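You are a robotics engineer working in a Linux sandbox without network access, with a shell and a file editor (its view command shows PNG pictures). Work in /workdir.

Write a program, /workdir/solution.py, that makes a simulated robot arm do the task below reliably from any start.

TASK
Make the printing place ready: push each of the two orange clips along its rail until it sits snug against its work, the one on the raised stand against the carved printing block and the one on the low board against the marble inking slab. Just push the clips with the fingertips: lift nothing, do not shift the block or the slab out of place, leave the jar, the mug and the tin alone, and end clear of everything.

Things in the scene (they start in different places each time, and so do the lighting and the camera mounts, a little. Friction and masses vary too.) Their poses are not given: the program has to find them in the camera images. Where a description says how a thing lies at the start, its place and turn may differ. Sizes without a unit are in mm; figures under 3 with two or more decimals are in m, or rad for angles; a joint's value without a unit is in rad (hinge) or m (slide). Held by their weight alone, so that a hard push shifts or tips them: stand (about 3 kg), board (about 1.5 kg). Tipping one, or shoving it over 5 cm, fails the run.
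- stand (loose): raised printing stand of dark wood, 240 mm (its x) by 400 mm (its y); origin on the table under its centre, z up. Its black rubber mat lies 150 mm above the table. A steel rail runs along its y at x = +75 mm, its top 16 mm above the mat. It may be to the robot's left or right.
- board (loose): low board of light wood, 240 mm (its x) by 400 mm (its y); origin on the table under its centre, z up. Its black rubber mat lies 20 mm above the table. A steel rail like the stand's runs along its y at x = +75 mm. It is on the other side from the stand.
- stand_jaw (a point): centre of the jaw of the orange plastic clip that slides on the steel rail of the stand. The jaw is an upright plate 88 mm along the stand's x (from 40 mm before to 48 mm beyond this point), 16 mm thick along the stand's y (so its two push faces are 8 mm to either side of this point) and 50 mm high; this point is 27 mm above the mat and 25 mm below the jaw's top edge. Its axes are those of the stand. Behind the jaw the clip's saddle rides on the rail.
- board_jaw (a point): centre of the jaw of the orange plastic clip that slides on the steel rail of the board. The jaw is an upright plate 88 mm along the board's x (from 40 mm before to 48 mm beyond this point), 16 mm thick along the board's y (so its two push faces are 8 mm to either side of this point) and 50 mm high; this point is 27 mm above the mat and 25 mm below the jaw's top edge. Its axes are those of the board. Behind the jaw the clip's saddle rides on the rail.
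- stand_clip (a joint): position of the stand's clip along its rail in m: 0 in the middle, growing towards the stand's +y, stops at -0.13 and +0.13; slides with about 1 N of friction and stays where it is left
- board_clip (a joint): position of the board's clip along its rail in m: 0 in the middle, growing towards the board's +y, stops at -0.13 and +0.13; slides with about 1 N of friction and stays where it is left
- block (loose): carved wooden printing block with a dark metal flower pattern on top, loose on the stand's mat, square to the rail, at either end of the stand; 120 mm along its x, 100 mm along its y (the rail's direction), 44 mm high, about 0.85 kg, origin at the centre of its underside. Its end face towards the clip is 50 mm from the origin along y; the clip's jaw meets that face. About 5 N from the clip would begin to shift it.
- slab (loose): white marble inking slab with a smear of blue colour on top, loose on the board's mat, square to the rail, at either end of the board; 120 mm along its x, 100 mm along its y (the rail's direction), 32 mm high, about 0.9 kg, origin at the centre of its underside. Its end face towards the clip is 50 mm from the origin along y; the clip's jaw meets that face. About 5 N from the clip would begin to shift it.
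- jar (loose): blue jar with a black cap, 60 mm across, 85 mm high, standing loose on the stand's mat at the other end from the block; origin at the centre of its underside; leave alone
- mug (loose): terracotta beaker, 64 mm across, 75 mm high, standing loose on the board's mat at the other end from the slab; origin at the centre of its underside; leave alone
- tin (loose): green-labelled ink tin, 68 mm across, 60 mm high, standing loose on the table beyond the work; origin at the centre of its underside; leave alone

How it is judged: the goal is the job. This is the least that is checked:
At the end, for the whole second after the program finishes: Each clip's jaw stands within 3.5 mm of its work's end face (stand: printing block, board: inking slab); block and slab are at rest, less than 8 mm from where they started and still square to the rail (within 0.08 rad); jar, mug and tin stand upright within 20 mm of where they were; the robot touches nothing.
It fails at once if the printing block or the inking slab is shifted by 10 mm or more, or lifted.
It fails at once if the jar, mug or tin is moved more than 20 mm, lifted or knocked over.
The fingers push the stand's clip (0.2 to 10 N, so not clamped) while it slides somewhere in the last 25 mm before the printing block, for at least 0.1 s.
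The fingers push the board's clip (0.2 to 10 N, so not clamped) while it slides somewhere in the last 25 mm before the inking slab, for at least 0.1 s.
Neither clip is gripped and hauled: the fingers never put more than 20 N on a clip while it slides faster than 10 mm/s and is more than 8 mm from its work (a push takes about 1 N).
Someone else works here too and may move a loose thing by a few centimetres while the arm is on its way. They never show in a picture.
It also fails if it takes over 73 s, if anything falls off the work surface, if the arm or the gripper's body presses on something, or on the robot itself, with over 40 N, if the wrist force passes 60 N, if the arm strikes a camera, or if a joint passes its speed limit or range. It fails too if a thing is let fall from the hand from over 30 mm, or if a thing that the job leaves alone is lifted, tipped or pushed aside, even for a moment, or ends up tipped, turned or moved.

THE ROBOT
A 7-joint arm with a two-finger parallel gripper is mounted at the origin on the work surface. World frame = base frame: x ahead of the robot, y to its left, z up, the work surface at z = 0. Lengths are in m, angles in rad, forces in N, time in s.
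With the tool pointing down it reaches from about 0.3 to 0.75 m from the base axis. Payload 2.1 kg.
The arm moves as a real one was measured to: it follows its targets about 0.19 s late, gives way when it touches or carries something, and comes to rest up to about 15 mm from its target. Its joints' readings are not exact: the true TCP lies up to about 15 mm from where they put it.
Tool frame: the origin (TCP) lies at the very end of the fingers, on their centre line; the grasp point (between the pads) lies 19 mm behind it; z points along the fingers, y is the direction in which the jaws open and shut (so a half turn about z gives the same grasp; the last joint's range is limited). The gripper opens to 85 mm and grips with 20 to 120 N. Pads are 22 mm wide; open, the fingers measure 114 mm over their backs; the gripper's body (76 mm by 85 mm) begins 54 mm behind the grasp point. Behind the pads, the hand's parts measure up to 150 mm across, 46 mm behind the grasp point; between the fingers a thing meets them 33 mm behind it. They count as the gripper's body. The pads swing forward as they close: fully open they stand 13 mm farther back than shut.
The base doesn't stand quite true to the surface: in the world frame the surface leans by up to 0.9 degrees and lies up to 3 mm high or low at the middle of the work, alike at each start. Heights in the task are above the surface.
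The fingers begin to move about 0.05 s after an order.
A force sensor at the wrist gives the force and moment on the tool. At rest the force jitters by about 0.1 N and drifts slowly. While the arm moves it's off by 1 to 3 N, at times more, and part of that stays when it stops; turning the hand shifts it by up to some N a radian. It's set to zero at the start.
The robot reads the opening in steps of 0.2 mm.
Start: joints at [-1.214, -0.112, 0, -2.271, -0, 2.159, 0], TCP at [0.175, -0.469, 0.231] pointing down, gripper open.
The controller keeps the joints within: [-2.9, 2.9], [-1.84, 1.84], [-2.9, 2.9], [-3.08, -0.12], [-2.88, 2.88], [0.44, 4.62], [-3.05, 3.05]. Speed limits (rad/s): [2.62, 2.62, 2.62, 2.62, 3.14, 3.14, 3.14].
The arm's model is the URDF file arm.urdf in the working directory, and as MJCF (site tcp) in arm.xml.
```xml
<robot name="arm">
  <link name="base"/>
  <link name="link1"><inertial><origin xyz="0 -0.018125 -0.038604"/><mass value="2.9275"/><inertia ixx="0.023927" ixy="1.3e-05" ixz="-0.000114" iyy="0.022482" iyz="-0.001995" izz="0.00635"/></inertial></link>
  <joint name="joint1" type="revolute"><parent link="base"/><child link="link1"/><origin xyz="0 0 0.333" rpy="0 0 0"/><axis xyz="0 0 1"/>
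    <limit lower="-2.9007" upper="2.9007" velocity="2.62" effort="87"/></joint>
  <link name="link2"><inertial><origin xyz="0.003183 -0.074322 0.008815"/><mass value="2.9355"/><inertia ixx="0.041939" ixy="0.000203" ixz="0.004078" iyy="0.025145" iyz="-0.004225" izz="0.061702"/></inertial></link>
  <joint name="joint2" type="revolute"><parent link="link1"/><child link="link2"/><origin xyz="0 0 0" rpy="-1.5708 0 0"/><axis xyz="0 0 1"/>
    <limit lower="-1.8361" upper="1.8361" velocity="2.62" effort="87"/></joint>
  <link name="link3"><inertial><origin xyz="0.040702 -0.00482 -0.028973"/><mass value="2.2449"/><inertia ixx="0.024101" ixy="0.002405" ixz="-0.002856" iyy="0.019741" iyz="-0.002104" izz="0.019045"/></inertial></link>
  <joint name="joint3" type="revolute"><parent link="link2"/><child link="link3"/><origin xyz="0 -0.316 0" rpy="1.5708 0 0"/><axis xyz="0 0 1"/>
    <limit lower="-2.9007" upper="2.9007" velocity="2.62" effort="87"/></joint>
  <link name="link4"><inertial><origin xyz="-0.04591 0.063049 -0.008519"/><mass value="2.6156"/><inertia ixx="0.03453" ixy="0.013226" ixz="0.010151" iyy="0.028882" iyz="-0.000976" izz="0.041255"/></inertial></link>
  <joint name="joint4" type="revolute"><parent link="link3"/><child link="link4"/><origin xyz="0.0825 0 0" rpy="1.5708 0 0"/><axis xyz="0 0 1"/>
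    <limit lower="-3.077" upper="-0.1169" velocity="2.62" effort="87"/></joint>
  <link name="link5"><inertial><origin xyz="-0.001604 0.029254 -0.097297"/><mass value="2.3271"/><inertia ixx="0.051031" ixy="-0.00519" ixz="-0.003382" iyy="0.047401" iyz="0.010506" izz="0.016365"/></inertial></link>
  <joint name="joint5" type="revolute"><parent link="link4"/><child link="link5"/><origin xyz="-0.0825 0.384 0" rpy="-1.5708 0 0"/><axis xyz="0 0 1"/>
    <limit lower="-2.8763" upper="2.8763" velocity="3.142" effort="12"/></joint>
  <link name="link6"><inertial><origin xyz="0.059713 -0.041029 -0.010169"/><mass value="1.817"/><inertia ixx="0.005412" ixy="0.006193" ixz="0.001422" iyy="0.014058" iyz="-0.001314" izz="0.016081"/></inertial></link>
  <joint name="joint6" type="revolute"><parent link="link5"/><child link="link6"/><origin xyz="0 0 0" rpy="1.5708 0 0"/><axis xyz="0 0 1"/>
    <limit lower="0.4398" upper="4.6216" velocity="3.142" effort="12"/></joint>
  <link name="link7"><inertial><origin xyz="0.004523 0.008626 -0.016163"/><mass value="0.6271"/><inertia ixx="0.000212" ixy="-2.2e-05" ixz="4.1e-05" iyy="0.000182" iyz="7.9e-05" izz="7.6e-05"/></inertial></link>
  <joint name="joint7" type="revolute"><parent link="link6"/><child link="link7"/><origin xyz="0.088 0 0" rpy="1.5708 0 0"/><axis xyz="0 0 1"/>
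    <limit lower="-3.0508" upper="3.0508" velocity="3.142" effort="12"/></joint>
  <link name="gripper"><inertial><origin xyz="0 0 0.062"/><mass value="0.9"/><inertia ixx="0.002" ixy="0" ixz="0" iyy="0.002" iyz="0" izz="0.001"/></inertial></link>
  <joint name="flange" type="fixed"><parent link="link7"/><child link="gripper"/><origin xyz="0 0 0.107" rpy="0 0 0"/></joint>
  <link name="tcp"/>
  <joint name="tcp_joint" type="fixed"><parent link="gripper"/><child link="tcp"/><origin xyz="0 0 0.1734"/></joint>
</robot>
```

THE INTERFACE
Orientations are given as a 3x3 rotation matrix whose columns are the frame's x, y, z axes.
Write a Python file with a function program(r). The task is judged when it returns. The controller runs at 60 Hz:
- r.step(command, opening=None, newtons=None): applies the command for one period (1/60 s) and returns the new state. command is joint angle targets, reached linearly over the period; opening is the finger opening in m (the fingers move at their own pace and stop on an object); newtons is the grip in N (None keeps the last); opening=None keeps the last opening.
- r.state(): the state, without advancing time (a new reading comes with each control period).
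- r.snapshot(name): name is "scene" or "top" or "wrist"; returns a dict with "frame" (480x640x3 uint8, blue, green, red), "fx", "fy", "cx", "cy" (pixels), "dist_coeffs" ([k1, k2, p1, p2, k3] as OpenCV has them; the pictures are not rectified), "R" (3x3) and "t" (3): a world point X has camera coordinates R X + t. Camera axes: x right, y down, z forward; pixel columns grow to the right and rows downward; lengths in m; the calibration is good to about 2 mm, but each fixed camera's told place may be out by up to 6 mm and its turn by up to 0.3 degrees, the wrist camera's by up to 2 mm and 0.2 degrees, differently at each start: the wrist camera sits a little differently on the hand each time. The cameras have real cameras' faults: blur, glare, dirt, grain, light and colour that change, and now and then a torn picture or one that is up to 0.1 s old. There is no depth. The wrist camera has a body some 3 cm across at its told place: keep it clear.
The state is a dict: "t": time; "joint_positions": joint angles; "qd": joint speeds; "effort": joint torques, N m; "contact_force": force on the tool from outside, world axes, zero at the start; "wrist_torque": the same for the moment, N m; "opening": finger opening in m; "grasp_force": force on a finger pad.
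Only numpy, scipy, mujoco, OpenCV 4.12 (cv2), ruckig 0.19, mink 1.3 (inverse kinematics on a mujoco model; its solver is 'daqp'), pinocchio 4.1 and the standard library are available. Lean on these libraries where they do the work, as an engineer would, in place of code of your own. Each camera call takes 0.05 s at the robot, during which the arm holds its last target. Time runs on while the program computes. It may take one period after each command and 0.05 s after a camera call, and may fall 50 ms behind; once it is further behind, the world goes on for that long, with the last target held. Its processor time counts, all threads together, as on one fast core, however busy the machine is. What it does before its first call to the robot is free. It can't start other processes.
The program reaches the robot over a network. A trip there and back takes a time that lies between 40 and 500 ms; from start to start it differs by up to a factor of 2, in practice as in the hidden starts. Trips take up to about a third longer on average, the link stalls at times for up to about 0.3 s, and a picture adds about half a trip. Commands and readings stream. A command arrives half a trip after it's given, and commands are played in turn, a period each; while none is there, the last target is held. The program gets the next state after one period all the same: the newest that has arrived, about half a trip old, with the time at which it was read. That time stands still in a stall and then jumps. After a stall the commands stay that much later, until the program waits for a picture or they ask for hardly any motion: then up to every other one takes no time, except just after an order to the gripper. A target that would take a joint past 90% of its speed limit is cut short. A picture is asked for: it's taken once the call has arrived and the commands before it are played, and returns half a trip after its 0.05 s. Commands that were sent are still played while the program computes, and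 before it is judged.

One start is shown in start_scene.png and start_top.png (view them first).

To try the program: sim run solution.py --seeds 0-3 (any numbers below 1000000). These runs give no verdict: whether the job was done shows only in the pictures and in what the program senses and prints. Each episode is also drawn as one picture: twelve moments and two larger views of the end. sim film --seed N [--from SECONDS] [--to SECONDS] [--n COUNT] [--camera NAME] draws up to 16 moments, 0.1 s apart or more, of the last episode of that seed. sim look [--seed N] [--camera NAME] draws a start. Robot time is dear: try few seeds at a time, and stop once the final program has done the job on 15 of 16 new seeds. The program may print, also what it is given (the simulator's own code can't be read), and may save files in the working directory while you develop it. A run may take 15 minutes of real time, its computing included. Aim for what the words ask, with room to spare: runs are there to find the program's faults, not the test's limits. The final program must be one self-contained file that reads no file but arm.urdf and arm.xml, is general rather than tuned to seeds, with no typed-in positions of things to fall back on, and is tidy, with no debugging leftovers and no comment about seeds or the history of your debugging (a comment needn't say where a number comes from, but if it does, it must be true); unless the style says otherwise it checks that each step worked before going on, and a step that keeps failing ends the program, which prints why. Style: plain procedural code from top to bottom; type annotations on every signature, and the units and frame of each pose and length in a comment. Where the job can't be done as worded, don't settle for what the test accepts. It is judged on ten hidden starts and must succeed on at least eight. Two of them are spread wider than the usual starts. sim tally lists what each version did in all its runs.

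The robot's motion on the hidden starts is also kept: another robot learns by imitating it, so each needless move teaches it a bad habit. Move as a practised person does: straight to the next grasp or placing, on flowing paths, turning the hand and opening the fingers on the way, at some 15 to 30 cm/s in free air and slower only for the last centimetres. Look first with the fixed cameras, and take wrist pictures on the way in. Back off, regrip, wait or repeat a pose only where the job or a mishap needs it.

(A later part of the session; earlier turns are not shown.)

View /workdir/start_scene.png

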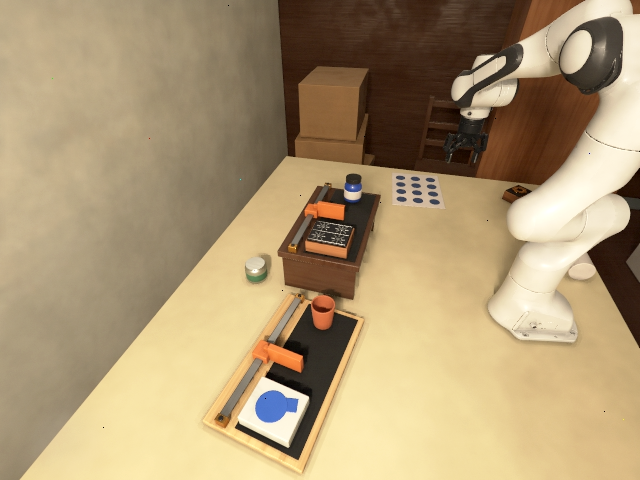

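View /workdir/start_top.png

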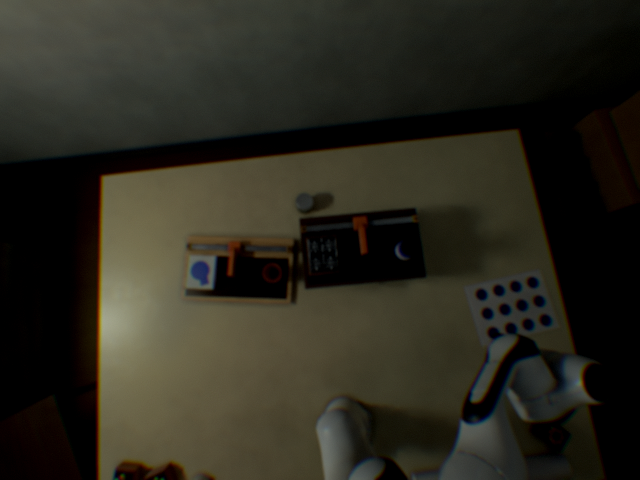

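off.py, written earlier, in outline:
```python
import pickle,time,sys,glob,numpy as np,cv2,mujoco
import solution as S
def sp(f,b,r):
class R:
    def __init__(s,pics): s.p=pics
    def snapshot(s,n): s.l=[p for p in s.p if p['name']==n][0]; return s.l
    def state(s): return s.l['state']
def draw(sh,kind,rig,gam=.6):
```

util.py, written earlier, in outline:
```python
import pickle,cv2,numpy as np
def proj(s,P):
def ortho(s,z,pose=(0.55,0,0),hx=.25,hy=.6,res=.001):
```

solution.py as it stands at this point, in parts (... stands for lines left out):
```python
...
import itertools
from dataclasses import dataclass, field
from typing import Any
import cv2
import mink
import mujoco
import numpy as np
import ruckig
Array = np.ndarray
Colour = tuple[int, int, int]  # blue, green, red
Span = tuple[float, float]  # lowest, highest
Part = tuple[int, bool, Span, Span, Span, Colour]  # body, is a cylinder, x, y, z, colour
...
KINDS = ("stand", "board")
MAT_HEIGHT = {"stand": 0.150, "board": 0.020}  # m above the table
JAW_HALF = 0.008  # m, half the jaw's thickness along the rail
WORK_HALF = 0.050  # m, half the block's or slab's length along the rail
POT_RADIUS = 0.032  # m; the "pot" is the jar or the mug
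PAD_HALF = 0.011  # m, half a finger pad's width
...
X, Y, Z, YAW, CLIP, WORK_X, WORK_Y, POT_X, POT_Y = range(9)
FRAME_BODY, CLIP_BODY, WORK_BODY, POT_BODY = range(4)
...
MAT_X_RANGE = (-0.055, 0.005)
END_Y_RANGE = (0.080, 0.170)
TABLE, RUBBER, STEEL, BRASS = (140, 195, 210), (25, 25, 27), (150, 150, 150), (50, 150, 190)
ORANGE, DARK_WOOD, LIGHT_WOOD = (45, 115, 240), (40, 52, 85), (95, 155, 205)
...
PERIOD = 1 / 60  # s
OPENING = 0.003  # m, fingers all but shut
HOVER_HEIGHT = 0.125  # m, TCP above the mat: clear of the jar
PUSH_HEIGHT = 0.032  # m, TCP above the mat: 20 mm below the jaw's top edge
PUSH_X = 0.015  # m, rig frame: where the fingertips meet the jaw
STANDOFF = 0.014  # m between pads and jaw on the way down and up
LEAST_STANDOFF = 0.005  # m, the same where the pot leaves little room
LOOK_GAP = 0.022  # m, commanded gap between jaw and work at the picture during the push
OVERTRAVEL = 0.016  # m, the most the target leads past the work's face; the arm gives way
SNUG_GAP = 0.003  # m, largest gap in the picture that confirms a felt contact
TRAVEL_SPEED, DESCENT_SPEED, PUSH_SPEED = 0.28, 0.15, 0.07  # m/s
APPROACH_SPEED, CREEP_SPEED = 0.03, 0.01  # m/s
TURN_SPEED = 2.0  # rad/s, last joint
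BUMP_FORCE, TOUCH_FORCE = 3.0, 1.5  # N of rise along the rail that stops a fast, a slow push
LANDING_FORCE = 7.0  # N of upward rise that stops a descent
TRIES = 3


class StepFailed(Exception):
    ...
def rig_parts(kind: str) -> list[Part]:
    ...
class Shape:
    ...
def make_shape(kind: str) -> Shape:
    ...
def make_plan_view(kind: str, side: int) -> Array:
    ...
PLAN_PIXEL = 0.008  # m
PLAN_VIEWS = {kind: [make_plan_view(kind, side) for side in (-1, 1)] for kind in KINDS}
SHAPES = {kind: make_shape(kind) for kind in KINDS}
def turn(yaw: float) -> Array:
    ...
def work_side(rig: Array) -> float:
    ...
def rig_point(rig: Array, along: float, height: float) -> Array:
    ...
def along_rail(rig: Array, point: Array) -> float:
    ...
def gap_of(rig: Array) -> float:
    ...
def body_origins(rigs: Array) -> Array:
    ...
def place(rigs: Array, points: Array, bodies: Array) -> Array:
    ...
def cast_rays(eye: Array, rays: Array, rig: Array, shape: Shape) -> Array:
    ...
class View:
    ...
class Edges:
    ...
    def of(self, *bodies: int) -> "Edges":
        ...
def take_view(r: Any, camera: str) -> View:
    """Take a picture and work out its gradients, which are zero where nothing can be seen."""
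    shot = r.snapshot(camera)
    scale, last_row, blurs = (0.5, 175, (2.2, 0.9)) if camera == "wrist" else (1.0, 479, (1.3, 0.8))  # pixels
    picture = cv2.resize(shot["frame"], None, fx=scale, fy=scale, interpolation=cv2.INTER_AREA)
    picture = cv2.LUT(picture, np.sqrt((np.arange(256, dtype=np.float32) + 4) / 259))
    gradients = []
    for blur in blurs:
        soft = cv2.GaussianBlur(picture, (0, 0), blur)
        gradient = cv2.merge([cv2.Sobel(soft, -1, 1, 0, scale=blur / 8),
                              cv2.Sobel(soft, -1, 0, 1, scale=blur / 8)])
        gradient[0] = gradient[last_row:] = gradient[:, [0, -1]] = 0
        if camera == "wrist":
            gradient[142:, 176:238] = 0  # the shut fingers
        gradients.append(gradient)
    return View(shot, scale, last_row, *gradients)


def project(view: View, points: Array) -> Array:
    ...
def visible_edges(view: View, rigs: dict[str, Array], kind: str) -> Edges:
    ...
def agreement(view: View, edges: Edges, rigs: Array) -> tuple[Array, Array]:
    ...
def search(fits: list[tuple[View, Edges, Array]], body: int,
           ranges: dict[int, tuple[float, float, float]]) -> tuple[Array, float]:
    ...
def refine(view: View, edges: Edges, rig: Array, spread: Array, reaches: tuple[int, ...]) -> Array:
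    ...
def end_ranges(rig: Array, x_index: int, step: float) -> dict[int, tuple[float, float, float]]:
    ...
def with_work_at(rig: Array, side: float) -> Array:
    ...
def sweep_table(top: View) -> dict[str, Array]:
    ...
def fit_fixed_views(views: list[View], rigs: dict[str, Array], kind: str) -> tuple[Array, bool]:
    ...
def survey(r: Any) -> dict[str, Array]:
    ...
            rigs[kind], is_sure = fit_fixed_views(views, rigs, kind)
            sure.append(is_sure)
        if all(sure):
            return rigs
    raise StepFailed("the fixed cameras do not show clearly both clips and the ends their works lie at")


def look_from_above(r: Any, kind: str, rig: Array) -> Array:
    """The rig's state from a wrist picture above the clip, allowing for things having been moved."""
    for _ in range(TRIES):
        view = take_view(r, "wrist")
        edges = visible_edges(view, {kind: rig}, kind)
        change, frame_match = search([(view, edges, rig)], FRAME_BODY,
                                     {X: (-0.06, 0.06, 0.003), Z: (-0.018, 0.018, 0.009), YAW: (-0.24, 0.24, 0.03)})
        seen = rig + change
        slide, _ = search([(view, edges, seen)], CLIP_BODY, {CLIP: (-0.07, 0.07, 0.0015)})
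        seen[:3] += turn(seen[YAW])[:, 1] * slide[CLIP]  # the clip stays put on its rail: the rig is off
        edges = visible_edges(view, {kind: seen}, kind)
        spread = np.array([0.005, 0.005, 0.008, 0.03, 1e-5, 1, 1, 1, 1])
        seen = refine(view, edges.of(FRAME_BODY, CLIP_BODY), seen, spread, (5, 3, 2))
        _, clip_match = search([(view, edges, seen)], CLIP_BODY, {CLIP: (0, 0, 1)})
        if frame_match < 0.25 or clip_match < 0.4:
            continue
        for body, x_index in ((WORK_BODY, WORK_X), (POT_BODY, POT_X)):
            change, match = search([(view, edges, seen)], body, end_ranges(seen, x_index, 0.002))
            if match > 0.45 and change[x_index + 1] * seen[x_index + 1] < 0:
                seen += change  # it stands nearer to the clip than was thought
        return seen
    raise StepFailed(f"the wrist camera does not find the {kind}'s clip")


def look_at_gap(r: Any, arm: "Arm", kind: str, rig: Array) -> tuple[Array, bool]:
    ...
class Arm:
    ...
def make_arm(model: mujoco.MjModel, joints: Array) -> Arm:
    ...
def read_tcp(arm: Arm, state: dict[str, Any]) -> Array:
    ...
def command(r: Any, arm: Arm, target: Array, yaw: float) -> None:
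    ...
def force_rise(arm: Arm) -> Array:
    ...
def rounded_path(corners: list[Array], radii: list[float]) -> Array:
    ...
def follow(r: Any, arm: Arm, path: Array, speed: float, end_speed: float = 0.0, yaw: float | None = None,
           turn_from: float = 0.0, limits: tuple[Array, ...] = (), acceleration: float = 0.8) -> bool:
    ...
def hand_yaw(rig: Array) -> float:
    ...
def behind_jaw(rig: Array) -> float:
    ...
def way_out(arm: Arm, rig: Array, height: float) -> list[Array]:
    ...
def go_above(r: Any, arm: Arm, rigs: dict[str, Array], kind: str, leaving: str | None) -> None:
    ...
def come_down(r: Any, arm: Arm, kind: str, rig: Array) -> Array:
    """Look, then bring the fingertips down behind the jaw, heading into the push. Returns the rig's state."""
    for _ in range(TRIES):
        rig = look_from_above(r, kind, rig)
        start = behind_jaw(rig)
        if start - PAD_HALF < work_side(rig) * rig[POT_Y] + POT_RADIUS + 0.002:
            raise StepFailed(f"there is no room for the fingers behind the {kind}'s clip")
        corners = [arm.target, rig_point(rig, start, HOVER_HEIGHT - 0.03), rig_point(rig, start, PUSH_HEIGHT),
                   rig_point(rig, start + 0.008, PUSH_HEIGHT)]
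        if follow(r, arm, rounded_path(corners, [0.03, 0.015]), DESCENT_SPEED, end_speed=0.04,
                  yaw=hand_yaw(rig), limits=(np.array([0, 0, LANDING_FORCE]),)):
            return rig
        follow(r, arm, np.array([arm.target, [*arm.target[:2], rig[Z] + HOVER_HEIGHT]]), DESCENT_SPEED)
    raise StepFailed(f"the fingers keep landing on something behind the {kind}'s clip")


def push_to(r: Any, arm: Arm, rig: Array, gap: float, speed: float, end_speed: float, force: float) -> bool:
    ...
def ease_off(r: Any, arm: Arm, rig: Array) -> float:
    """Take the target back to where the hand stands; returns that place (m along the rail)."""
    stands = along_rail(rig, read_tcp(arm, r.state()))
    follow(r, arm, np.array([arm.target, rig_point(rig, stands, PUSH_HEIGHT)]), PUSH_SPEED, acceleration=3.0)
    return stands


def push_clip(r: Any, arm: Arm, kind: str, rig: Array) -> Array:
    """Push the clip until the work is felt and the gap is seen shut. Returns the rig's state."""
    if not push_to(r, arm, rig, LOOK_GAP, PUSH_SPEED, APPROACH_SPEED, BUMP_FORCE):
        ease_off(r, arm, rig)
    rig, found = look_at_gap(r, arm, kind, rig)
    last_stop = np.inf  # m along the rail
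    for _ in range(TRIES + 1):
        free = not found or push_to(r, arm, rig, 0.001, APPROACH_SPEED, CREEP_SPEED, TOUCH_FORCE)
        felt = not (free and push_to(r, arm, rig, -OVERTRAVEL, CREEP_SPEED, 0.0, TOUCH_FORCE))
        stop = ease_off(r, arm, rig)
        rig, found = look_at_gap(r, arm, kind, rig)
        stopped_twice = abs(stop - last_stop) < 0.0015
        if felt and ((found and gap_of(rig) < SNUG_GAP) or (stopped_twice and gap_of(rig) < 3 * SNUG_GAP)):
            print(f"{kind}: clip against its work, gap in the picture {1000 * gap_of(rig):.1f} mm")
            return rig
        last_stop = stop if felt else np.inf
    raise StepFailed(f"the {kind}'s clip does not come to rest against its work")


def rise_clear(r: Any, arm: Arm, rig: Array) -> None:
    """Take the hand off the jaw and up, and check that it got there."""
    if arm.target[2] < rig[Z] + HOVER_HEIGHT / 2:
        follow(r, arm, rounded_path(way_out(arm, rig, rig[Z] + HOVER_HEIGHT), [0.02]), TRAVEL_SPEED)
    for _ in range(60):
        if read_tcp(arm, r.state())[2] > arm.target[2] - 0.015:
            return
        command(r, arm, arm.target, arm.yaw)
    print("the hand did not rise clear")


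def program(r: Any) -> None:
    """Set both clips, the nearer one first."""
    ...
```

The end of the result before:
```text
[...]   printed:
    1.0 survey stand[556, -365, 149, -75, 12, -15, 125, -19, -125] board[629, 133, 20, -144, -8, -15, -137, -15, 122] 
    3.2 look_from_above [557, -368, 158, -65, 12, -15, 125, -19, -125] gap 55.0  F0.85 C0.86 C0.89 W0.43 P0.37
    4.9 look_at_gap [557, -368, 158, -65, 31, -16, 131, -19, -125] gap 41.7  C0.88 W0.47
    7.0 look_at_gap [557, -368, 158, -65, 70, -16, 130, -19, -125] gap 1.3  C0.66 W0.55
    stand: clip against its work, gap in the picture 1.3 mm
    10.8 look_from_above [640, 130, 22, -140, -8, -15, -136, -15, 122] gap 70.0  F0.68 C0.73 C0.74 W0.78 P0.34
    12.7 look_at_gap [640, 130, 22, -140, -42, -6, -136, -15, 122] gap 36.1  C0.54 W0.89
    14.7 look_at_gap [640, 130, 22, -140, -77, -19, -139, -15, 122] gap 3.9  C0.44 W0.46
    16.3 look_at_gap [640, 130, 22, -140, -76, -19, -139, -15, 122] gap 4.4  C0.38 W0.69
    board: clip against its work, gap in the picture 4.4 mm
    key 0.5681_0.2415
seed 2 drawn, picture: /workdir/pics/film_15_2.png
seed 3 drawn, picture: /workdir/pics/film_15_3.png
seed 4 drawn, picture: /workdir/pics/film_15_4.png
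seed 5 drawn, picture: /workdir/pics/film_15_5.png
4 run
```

```bash
cd /workdir; cat > rep.py <<'E'
import sys; from off import *; from util import plot
m=mujoco.MjModel.from_xml_path('arm.xml'); pl=[];rows=[]
for key in sys.argv[1:]:
    ev,log,pics=pickle.load(open(glob.glob('data/r_%s*'%key)[0],'rb')); arm=S.make_arm(m,log[0]['qc'])
    t=np.array([l['t'] for l in log]); F=np.array([l['contact_force'] for l in log]); p=np.array([S.read_tcp(arm,l) for l in log])
    k=np.r_[True,np.diff(t)>0]; t,F,p=t[k],F[k],p[k]
    v=np.linalg.norm(p[4:]-p[:-4],axis=1)/(t[4:]-t[:-4]); v=np.r_[v[:2],v,v[-2:]]
    rise=np.array([F[max(0,i-3):i+1].mean(0)-np.median(F[max(0,i-59):i+1],0) for i in range(len(t))])
    pl.append(plot(t,[(key+' rise',np.clip(rise,-4,4)),('speed, z',np.c_[v,p[:,2]])],H=200))
    row=[draw(pics[i],a[0],o[0] if isinstance(o,tuple) else o)[:360] for n,a,o,i in ev if n!='survey'][:6]
    row+=[row[0]*0]*(6-len(row)); rows+=[np.hstack(row[:3]),np.hstack(row[3:])]
cv2.imwrite('b.png',np.vstack(pl)); cv2.imwrite('a.png',cv2.resize(np.vstack(rows),None,fx=.75,fy=.75,interpolation=cv2.INTER_AREA))
E
python rep.py 0.5753 0.5604 0.5681
```

View /workdir/a.png

View /workdir/b.png

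View /workdir/pics/film_15_5.png

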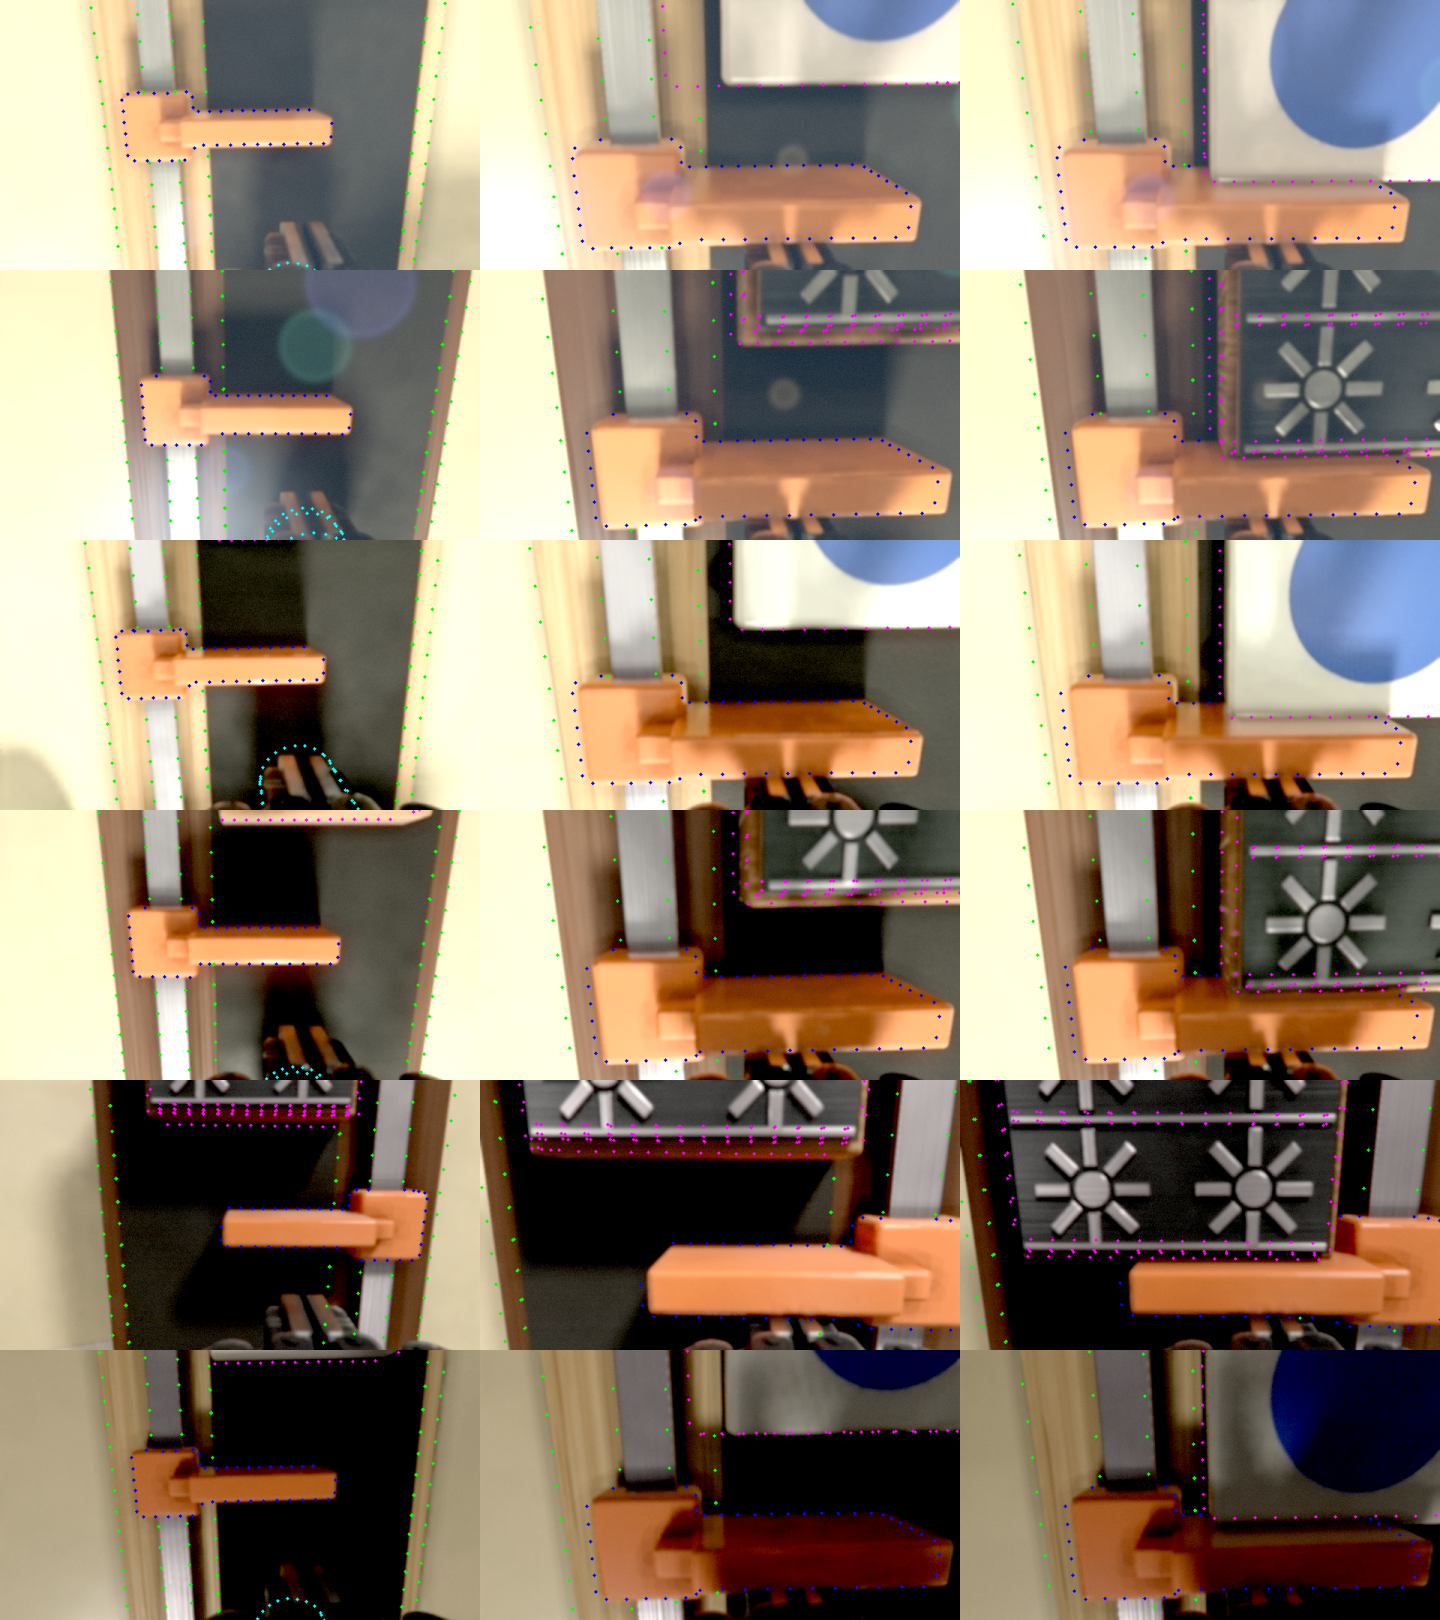

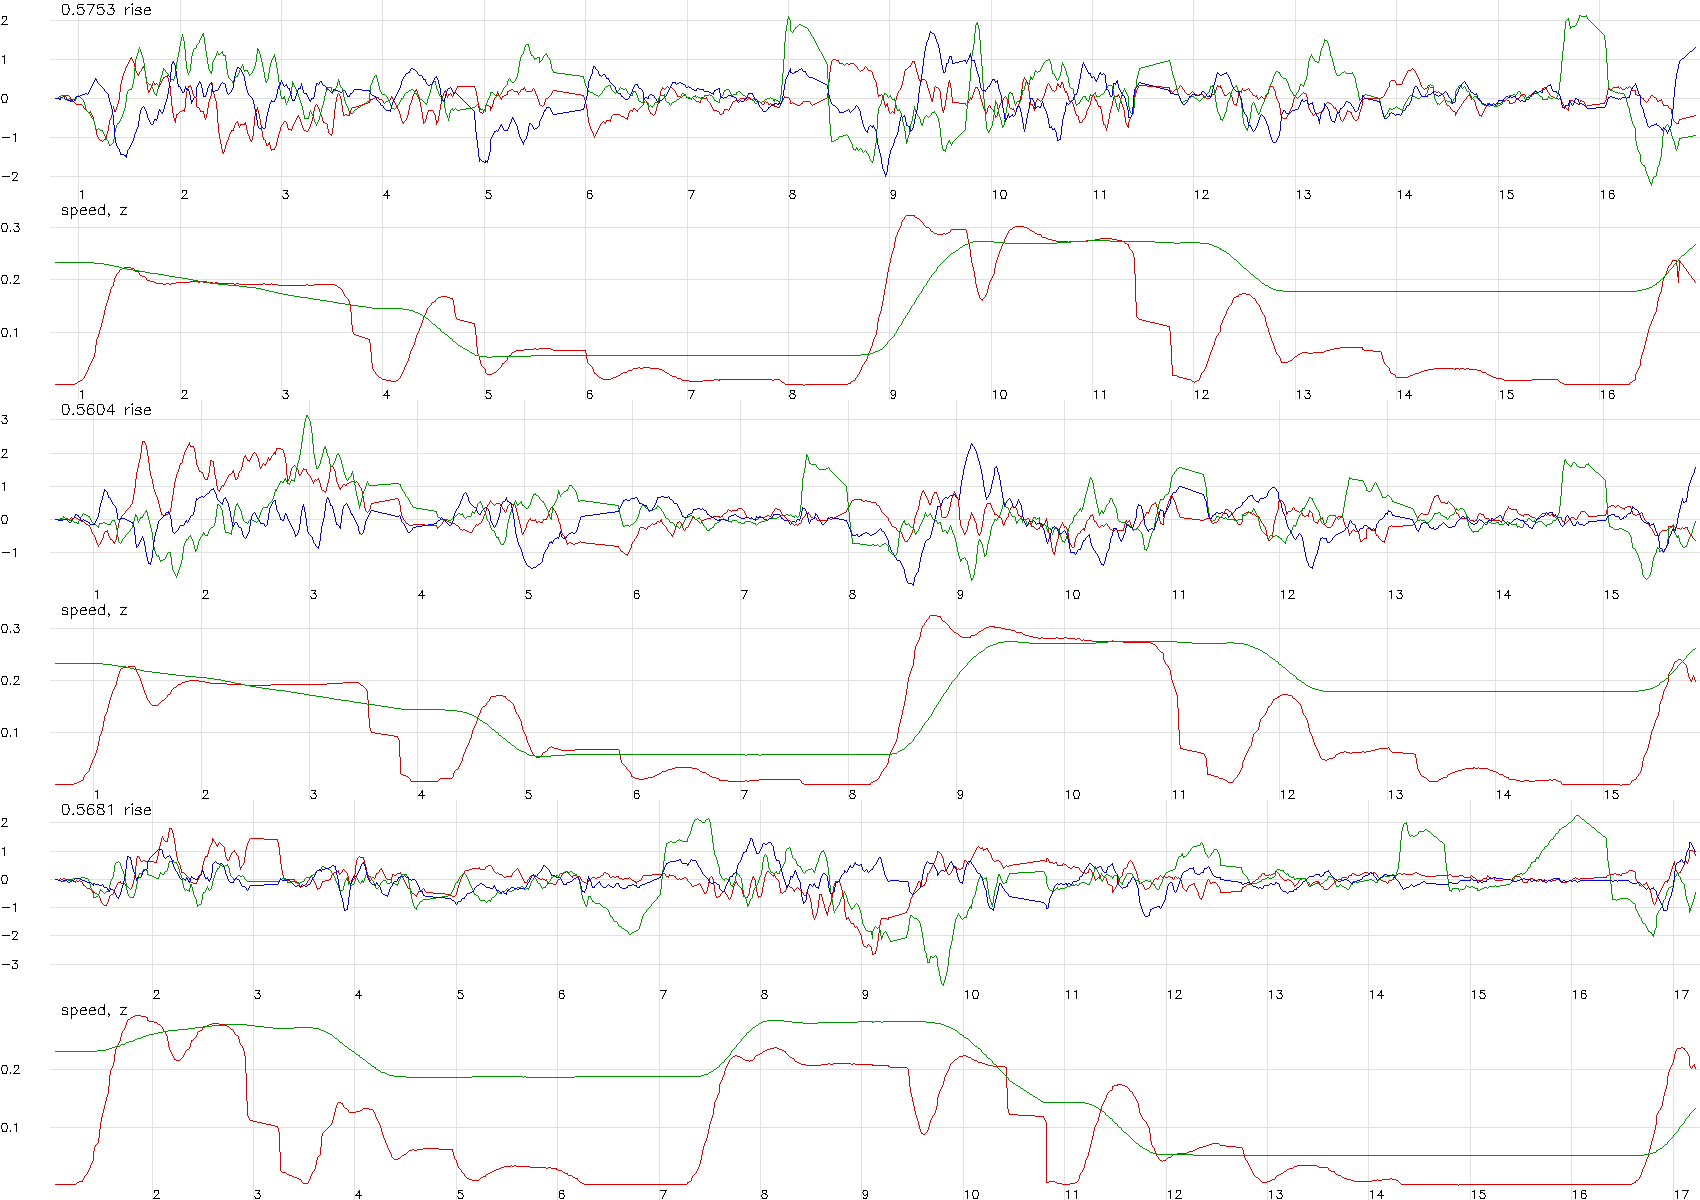

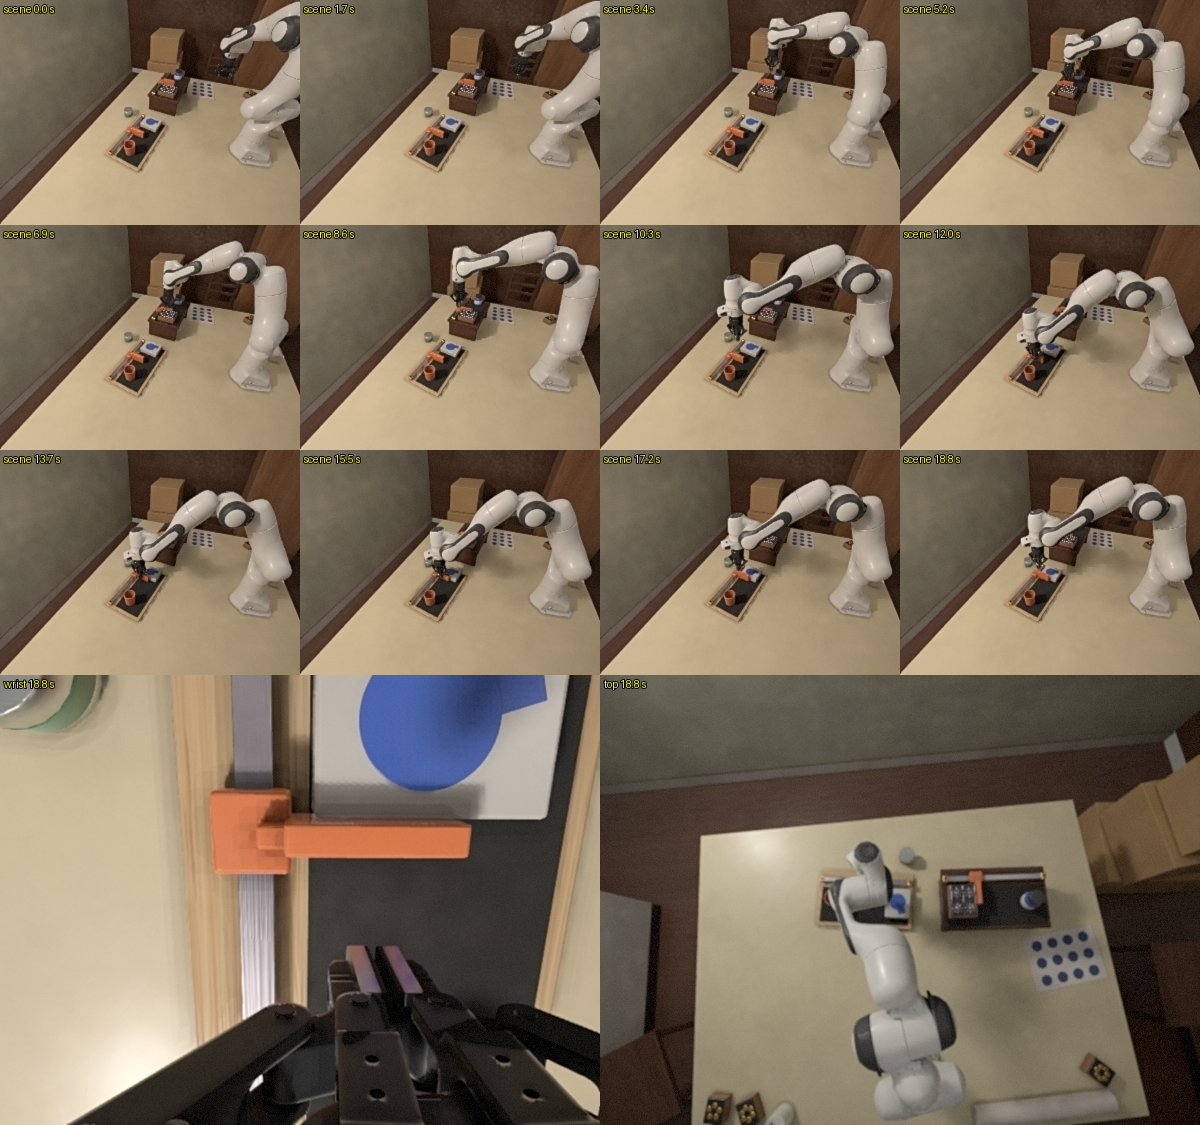

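```bash
cd /workdir; cat > g.py <<'E'
from off import *
arm=S.make_arm(mujoco.MjModel.from_xml_path('arm.xml'),np.array([0,0,0,-2,0,2,0.])); _r=S.refine; last=[None]
def rf(*a): last[0]=_r(*a); return last[0]
S.refine=rf; ims=[]
for f in sorted(glob.glob('data/r_*')):
    ev,log,pics=pickle.load(open(f,'rb'))
    for j,(n,a,o,i) in enumerate(ev):
        if n=='survey': continue
        r=R([pics[i]]); k=a[0]
        if n=='look_from_above': rig=S.look_from_above(r,k,a[1]); h=rig; print(f[7:13],k,np.round(rig*1000).astype(int),flush()); first=True; continue
        rig,found=S.look_at_gap(r,arm,k,rig); print('     ',np.round((last[0]-h)[:4]*1000,1),np.round(rig[4:7]*1000,1),'gap %.1f'%(S.gap_of(rig)*1000),flush())
        if not first: ims.append(draw(pics[i],k,last[0],.5)[120:360]); cv2.putText(ims[-1],'%s %.1f'%(f[7:13],S.gap_of(rig)*1000),(5,20),0,.7,(0,0,255),2)
        first=False
ims+=[ims[0]*0]*(-len(ims)%3); cv2.imwrite('a.png',np.vstack([np.hstack(ims[j:j+3]) for j in range(0,len(ims),3)][:9]))
E
python g.py
```

View /workdir/a.png

```text
0.5604 board [ 575 -219   24  -80    0  -27 -128  -27   98] F0.79 C0.70 C0.66 W0.20 P0.53
      [-1.8  0.   0.  -1. ] [ -33.1  -29.4 -124.8] gap 33.7 C0.65 W0.99
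      [-2.3  0.  -0.5 -4.7] [ -67.9  -30.4 -124.7] gap -1.2 C0.54 W0.87
0.5604 stand [ 609  269  150 -123    4  -19 -125  -19  137] F0.91 C0.89 C0.90 W0.23 P0.18
      [-3.5 -0.   2.1  3.6] [ -28.8  -23.7 -121.6] gap 34.8 C0.63 W0.67
      [ 0.3 -0.   2.5  2.8] [ -61.6  -27.9 -121.1] gap 1.5 C0.52 W0.72
0.5681 stand [ 557 -368  158  -65   12  -15  125  -19 -125] F0.85 C0.86 C0.89 W0.43 P0.37
      [ 1.9 -0.  -1.1 11.9] [ 31.2 -16.3 131. ] gap 41.7 C0.88 W0.47
      [ 2.3 -0.  -1.6  6.5] [ 70.5 -16.4 129.8] gap 1.3 C0.66 W0.55
0.5681 board [ 640  130   22 -140   -8  -15 -136  -15  122] F0.68 C0.73 C0.74 W0.78 P0.34
      [-2.4  0.   1.4  3.4] [ -41.5   -6.2 -135.6] gap 36.1 C0.54 W0.89
      [-2.3  0.   0.2 -0.2] [ -76.6  -19.2 -138.5] gap 3.9 C0.44 W0.46
      [-2.1  0.  -0.3 -0.9] [ -76.3  -19.3 -138.7] gap 4.4 C0.38 W0.69
0.5705 stand [ 479 -345  157   41    0  -27  119  -23 -134] F0.90 C0.84 C0.86 W0.44 P0.34
      [ 2.2  0.   0.  11. ] [ 24.3 -25.5 123.2] gap 40.8 C0.75 W0.43
      [3.6 0.  0.1 9. ] [ 62.9 -26.  121.9] gap 1.0 C0.64 W0.62
0.5705 board [ 488  126   20  -94   -2  -19  118  -15 -134] F0.81 C0.71 C0.72 W0.78 P0.16
      [-0.6 -0.   0.8  2.6] [ 22.  -18.2 119.8] gap 39.8 C0.69 W0.98
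      [0.6 0.  1.1 2.7] [ 62.4 -18.3 120.9] gap 0.4 C0.57 W0.94
0.5753 board [ 498 -139   23 -125   -2  -23 -137  -19  143] F0.74 C0.67 C0.62 W0.16 P0.19
      [-1.2  0.  -0.1 -1. ] [ -39.5   -4.4 -134.7] gap 37.1 C0.62 W0.82
      [-1.9  0.  -0.3 -2. ] [ -77.9  -24.9 -134.6] gap -1.2 C0.48 W0.76
0.5753 stand [ 464  322  148 -121   20  -19 -122  -19  131] F0.90 C0.92 C0.93 W0.08 P0.10
      [-3.2  0.   2.1  3.2] [ -23.1  -22.9 -126.1] gap 45.0 C0.75 W0.69
      [-3.9  0.   2.4  1.5] [ -65.2  -22.7 -124.7] gap 1.5 C0.60 W0.70
```

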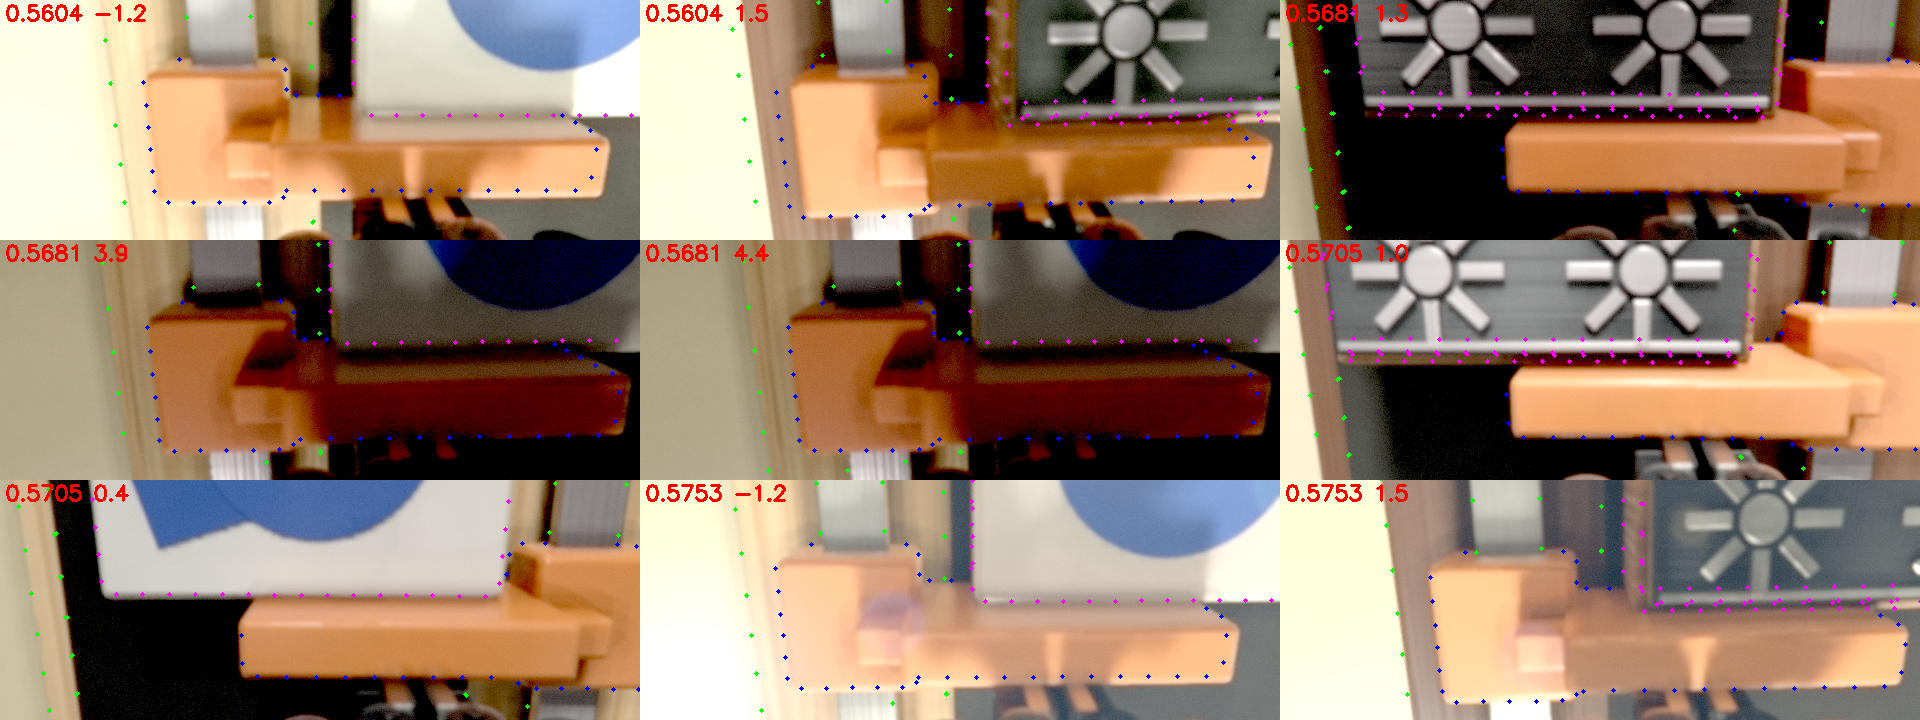

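```bash
cd /workdir; python - <<'E'
s=open('solution.py').read()
s=s.replace("gradient[142:, 176:238] = 0","gradient[139:, 166:244] = 0")
a=s.index('def push_clip'); b=s.index('def rise_clear')
s=s[:a]+'''def push_clip(r: Any, arm: Arm, kind: str, rig: Array) -> Array:
    """Push the clip until the work is felt and the gap is seen shut. Returns the rig's state."""
    if not push_to(r, arm, rig, LOOK_GAP, PUSH_SPEED, APPROACH_SPEED, BUMP_FORCE):
        ease_off(r, arm, rig)
    rig, found = look_at_gap(r, arm, kind, rig)
    last_stop = np.inf  # m along the rail
    for _ in range(TRIES + 1):
        free = not found or push_to(r, arm, rig, 0.0, APPROACH_SPEED, CREEP_SPEED, TOUCH_FORCE)
        felt = not (free and push_to(r, arm, rig, -OVERTRAVEL, CREEP_SPEED, 0.0, TOUCH_FORCE))
        stop = ease_off(r, arm, rig) if felt else np.nan
        work_before = abs(rig[WORK_Y]) if found else np.inf  # m along the rail
        rig, found = look_at_gap(r, arm, kind, rig)
        # The jaw's shadow can hide the work's edge, so its place in the picture before also counts.
        gap = gap_of(rig) - max(abs(rig[WORK_Y]) - work_before, 0.0)
        if felt and found and gap < SNUG_GAP:
            print(f"{kind}: work felt, and the gap measures {1000 * gap:.1f} mm")
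            return rig
        if abs(stop - last_stop) < 0.0015 and (not found or gap < 3 * SNUG_GAP):
            print(f"{kind}: work felt twice at the same place, but the picture is unclear")
            return rig
        if not felt and not found:
            rig[WORK_Y] += work_side(rig) * OVERTRAVEL  # feel further
        last_stop = stop
    raise StepFailed(f"the {kind}'s clip does not come to rest against its work")


'''+s[b:]
s=s.replace("last_stop = np.inf  # m along","last_stop = np.nan  # m along")
s=s.replace("APPROACH_SPEED, CREEP_SPEED = 0.03, 0.01 ","APPROACH_SPEED, CREEP_SPEED = 0.035, 0.012 ")
s=s.replace('''        for body, x_index in ((WORK_BODY, WORK_X), (POT_BODY, POT_X)):
            change, match = search([(view, edges, seen)], body, end_ranges(seen, x_index, 0.002))
            if match > 0.45 and''','''        for body, x_index, needed in ((WORK_BODY, WORK_X, 0.4), (POT_BODY, POT_X, 0.55)):
            change, match = search([(view, edges, seen)], body, end_ranges(seen, x_index, 0.002))
            if match > needed and''')
open('solution.py','w').write(s)
E
cat > pert.py <<'E'
from off import *
rng=np.random.default_rng(0); arm=S.make_arm(mujoco.MjModel.from_xml_path('arm.xml'),np.array([0,0,0,-2,0,2,0.]))
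for f in sorted(glob.glob('data/r_*')):
    ev,log,pics=pickle.load(open(f,'rb'))
    for j,(n,a,o,i) in enumerate(ev):
        if n!='look_from_above': continue
        r=R([pics[i]]); k=a[0]; ref=S.look_from_above(r,k,a[1]); txt=flush(); E=[];G=[]
        jaw=lambda g:np.r_[S.rig_point(g,S.work_side(g)*g[4],0),g[3]]
        if j+1>=len(ev) or ev[j+1][0]!='look_at_gap': continue
        r2=R([pics[ev[j+1][3]]]); g0,_=S.look_at_gap(r2,arm,k,ref)
        for _ in range(10):
            p=a[1].copy(); an=rng.uniform(0,7); p[:2]+=.045*np.array([np.cos(an),np.sin(an)]); p[3]+=rng.uniform(-.15,.15)
            try: E.append(abs(jaw(S.look_from_above(r,k,p))-jaw(ref)))
            except S.StepFailed: E.append([.999]*4)
            p=ref.copy(); p[6]+=S.work_side(p)*rng.uniform(-.02,.04); p[5]+=rng.uniform(-.02,.02); g,fd=S.look_at_gap(r2,arm,k,p); G.append(abs(g[6]-g0[6]) if fd else .999)
        flush(); print(f[7:13],k,np.round(np.max(E,0)*1000,1),np.round(max(G)*1000,1),txt)
E
OMP_NUM_THREADS=1 python pert.py; sim run dev.py --seeds 6-11
```

```text
0.5604 board [0.6 6.7 0.8 6.4] 0.0 F0.79 C0.70 C0.66 W0.20 P0.14
0.5604 stand [0.  0.1 0.  1.4] 0.0 F0.91 C0.89 C0.90 W0.23 P0.19
0.5681 stand [0.  0.1 0.  3.3] 0.0 F0.85 C0.86 C0.89 W0.44 P0.32
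0.5681 board [0.  0.1 0.  1.5] 0.3 F0.68 C0.73 C0.74 W0.78 P0.02
0.5705 stand [0.  0.1 0.3 0.8] 0.0 F0.90 C0.84 C0.86 W0.44 P0.27
0.5705 board [0.  0.1 0.3 3.6] 0.0 F0.81 C0.71 C0.72 W0.78 P0.16
0.5753 board [0.1 0.3 0.4 2. ] 0.1 F0.74 C0.67 C0.62 W0.16 P0.08
0.5753 stand [0.  0.1 0.  2. ] 0.3 F0.90 C0.92 C0.93 W0.08 P0.09
seed 6: ran (17.35 s, 0.57 s of it while the program computed)
  peaks (forces smoothed over 0.04 s; joint_speed as a share of its limit): {'wrist_N': 3.03, 'joint_speed': 0.43}
  printed:
    0.8 survey stand[523, 187, 148, -37, 4, -31, -122, -27, 113] board[573, -288, 19, -50, -14, -15, -128, -23, 119] 
    4.0 look_from_above [571, -287, 27, -32, -14, -15, -128, -23, 119] gap 56.0  F0.73 C0.64 C0.53 W0.93 P0.03
    5.7 look_at_gap [571, -287, 27, -32, -31, -15, -127, -23, 119] gap 37.5  C0.64 W0.98
    7.7 look_at_gap [571, -287, 27, -32, -67, -15, -126, -23, 119] gap 1.2  C0.39 W0.84
    board: work felt, and the gap measures 1.2 mm
    11.0 look_from_above [530, 184, 151, -23, 4, -35, -120, -27, 113] gap 66.0  F0.89 C0.88 C0.90 W0.87 P0.15
    13.0 look_at_gap [530, 184, 151, -23, -23, -32, -120, -27, 113] gap 38.0  C0.68 W0.77
    14.9 look_at_gap [530, 184, 151, -23, -59, -31, -118, -27, 113] gap 1.3  C0.58 W0.63
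    stand: work felt, and the gap measures 1.3 mm
    key 0.5654_0.2012
seed 7: ran (16.51 s, 0.72 s of it while the program computed)
  peaks (forces smoothed over 0.04 s; joint_speed as a share of its limit): {'wrist_N': 3.89, 'joint_speed': 0.32}
  printed:
    0.9 survey stand[526, -282, 149, -91, -2, -19, 119, -23, -131] board[558, 202, 20, 109, -2, -19, 134, -15, -128] 
    3.1 look_from_above [531, -286, 157, -77, -2, -19, 119, -23, -131] gap 63.0  F0.90 C0.86 C0.87 W0.58 P0.22
    4.9 look_at_gap [531, -286, 157, -77, 25, -23, 121, -23, -131] gap 37.8  C0.87 W0.46
    6.7 look_at_gap [531, -286, 157, -77, 60, -22, 120, -23, -131] gap 1.6  C0.77 W0.60
    stand: work felt, and the gap measures 1.6 mm
    9.4 look_from_above [571, 197, 21, 131, -2, -19, 134, -15, -128] gap 78.0  F0.80 C0.70 C0.67 W0.22 P0.18
    11.7 look_at_gap [571, 197, 21, 131, 37, -22, 142, -15, -128] gap 46.3  C0.60 W0.92
    14.0 look_at_gap [571, 197, 21, 131, 83, -22, 143, -15, -128] gap 1.1  C0.55 W0.93
    board: work felt, and the gap measures 0.1 mm
    key 0.5620_0.1981
seed 8: ran (19.42 s, 0.62 s of it while the program computed)
  peaks (forces smoothed over 0.04 s; joint_speed as a share of its limit): {'wrist_N': 3.19, 'joint_speed': 0.64}
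  printed:
    0.8 survey stand[494, 165, 147, 96, -12, -19, 119, -27, -134] board[550, -356, 19, -42, -4, -19, -125, -23, 119] 
    4.0 look_from_above [553, -350, 28, -13, -4, -19, -125, -23, 119] gap 63.0  F0.73 C0.67 C0.74 W0.88 P0.26
    5.7 look_at_gap [553, -350, 28, -13, -27, -4, -124, -23, 119] gap 38.2  C0.70 W0.85
    7.7 look_at_gap [553, -350, 28, -13, -66, -19, -124, -23, 119] gap 0.4  C0.53 W0.84
    board: work felt, and the gap measures 0.1 mm
    11.6 look_from_above [499, 162, 150, 115, -12, -27, 118, -27, -134] gap 72.0  F0.94 C0.81 C0.84 W0.67 P0.56
    13.5 look_at_gap [499, 162, 150, 115, 22, -27, 118, -27, -134] gap 38.5 NOTFOUND C0.84 W0.29
    16.9 look_at_gap [499, 162, 150, 115, 64, -23, 123, -27, -134] gap 1.3  C0.58 W0.59
    stand: work felt, and the gap measures 1.3 mm
    key 0.5624_0.1937
seed 9: ran (3.92 s, 1.49 s of it while the program computed)
  peaks (forces smoothed over 0.04 s; joint_speed as a share of its limit): {'wrist_N': 0.06, 'joint_speed': 0.0}
  printed:
    stopped: the fixed cameras do not show clearly both clips and the ends their works lie at
    key 0.5773_0.2147
seed 10: ran (17.36 s, 0.66 s of it while the program computed)
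  peaks (forces smoothed over 0.04 s; joint_speed as a share of its limit): {'wrist_N': 3.17, 'joint_speed': 0.47}
  printed:
    0.8 survey stand[513, 166, 148, -120, -4, -19, -125, -15, 137] board[470, -319, 19, 117, -8, -31, -119, -15, 116] 
    4.0 look_from_above [476, -325, 23, 143, -8, -27, -118, -15, 116] gap 52.0  F0.76 C0.70 C0.68 W0.97 P0.14
    5.8 look_at_gap [476, -325, 23, 143, -19, 1, -118, -15, 116] gap 40.9  C0.65 W0.84
    8.0 look_at_gap [476, -325, 23, 143, -60, -29, -118, -15, 116] gap -0.6  C0.56 W0.81
    board: work felt, and the gap measures -0.6 mm
    11.3 look_from_above [523, 162, 149, -96, -4, -23, -124, -15, 137] gap 62.0  F0.91 C0.90 C0.89 W0.75 P0.11
    13.1 look_at_gap [523, 162, 149, -96, -27, -21, -123, -15, 137] gap 38.4  C0.74 W0.76
    14.9 look_at_gap [523, 162, 149, -96, -63, -27, -122, -15, 137] gap 1.5  C0.61 W0.66
    stand: work felt, and the gap measures 1.5 mm
    key 0.5805_0.2039
seed 11: ran (17.13 s, 0.59 s of it while the program computed)
  peaks (forces smoothed over 0.04 s; joint_speed as a share of its limit): {'wrist_N': 3.38, 'joint_speed': 0.43}
  printed:
    0.7 survey stand[499, 184, 148, -150, 10, -15, -134, -19, 122] board[504, -273, 20, -124, -12, -19, 128, -15, -131] 
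    2.7 look_from_above [513, -281, 24, -106, -12, -19, 128, -15, -131] gap 82.0  F0.74 C0.70 C0.73 W0.73 P0.09
    4.9 look_at_gap [513, -281, 24, -106, 32, -19, 130, -15, -131] gap 39.7  C0.71 W0.97
    6.9 look_at_gap [513, -281, 24, -106, 73, -20, 132, -15, -131] gap 0.9  C0.57 W0.91
    board: work felt, and the gap measures -1.0 mm
    10.6 look_from_above [513, 181, 150, -141, 10, -15, -134, -19, 122] gap 86.0  F0.93 C0.93 C0.93 W0.12 P0.07
    12.7 look_at_gap [513, 181, 150, -141, -35, -20, -129, -19, 122] gap 36.0  C0.77 W0.67
    14.6 look_at_gap [513, 181, 150, -141, -69, -20, -129, -19, 122] gap 1.5  C0.65 W0.71
    stand: work felt, and the gap measures 1.5 mm
    key 0.5492_0.1903
seed 6 drawn, picture: /workdir/pics/film_21_6.png
seed 7 drawn, picture: /workdir/pics/film_21_7.png
seed 8 drawn, picture: /workdir/pics/film_21_8.png
seed 10 drawn, picture: /workdir/pics/film_21_10.png
seed 11 drawn, picture: /workdir/pics/film_21_11.png
6 run
```

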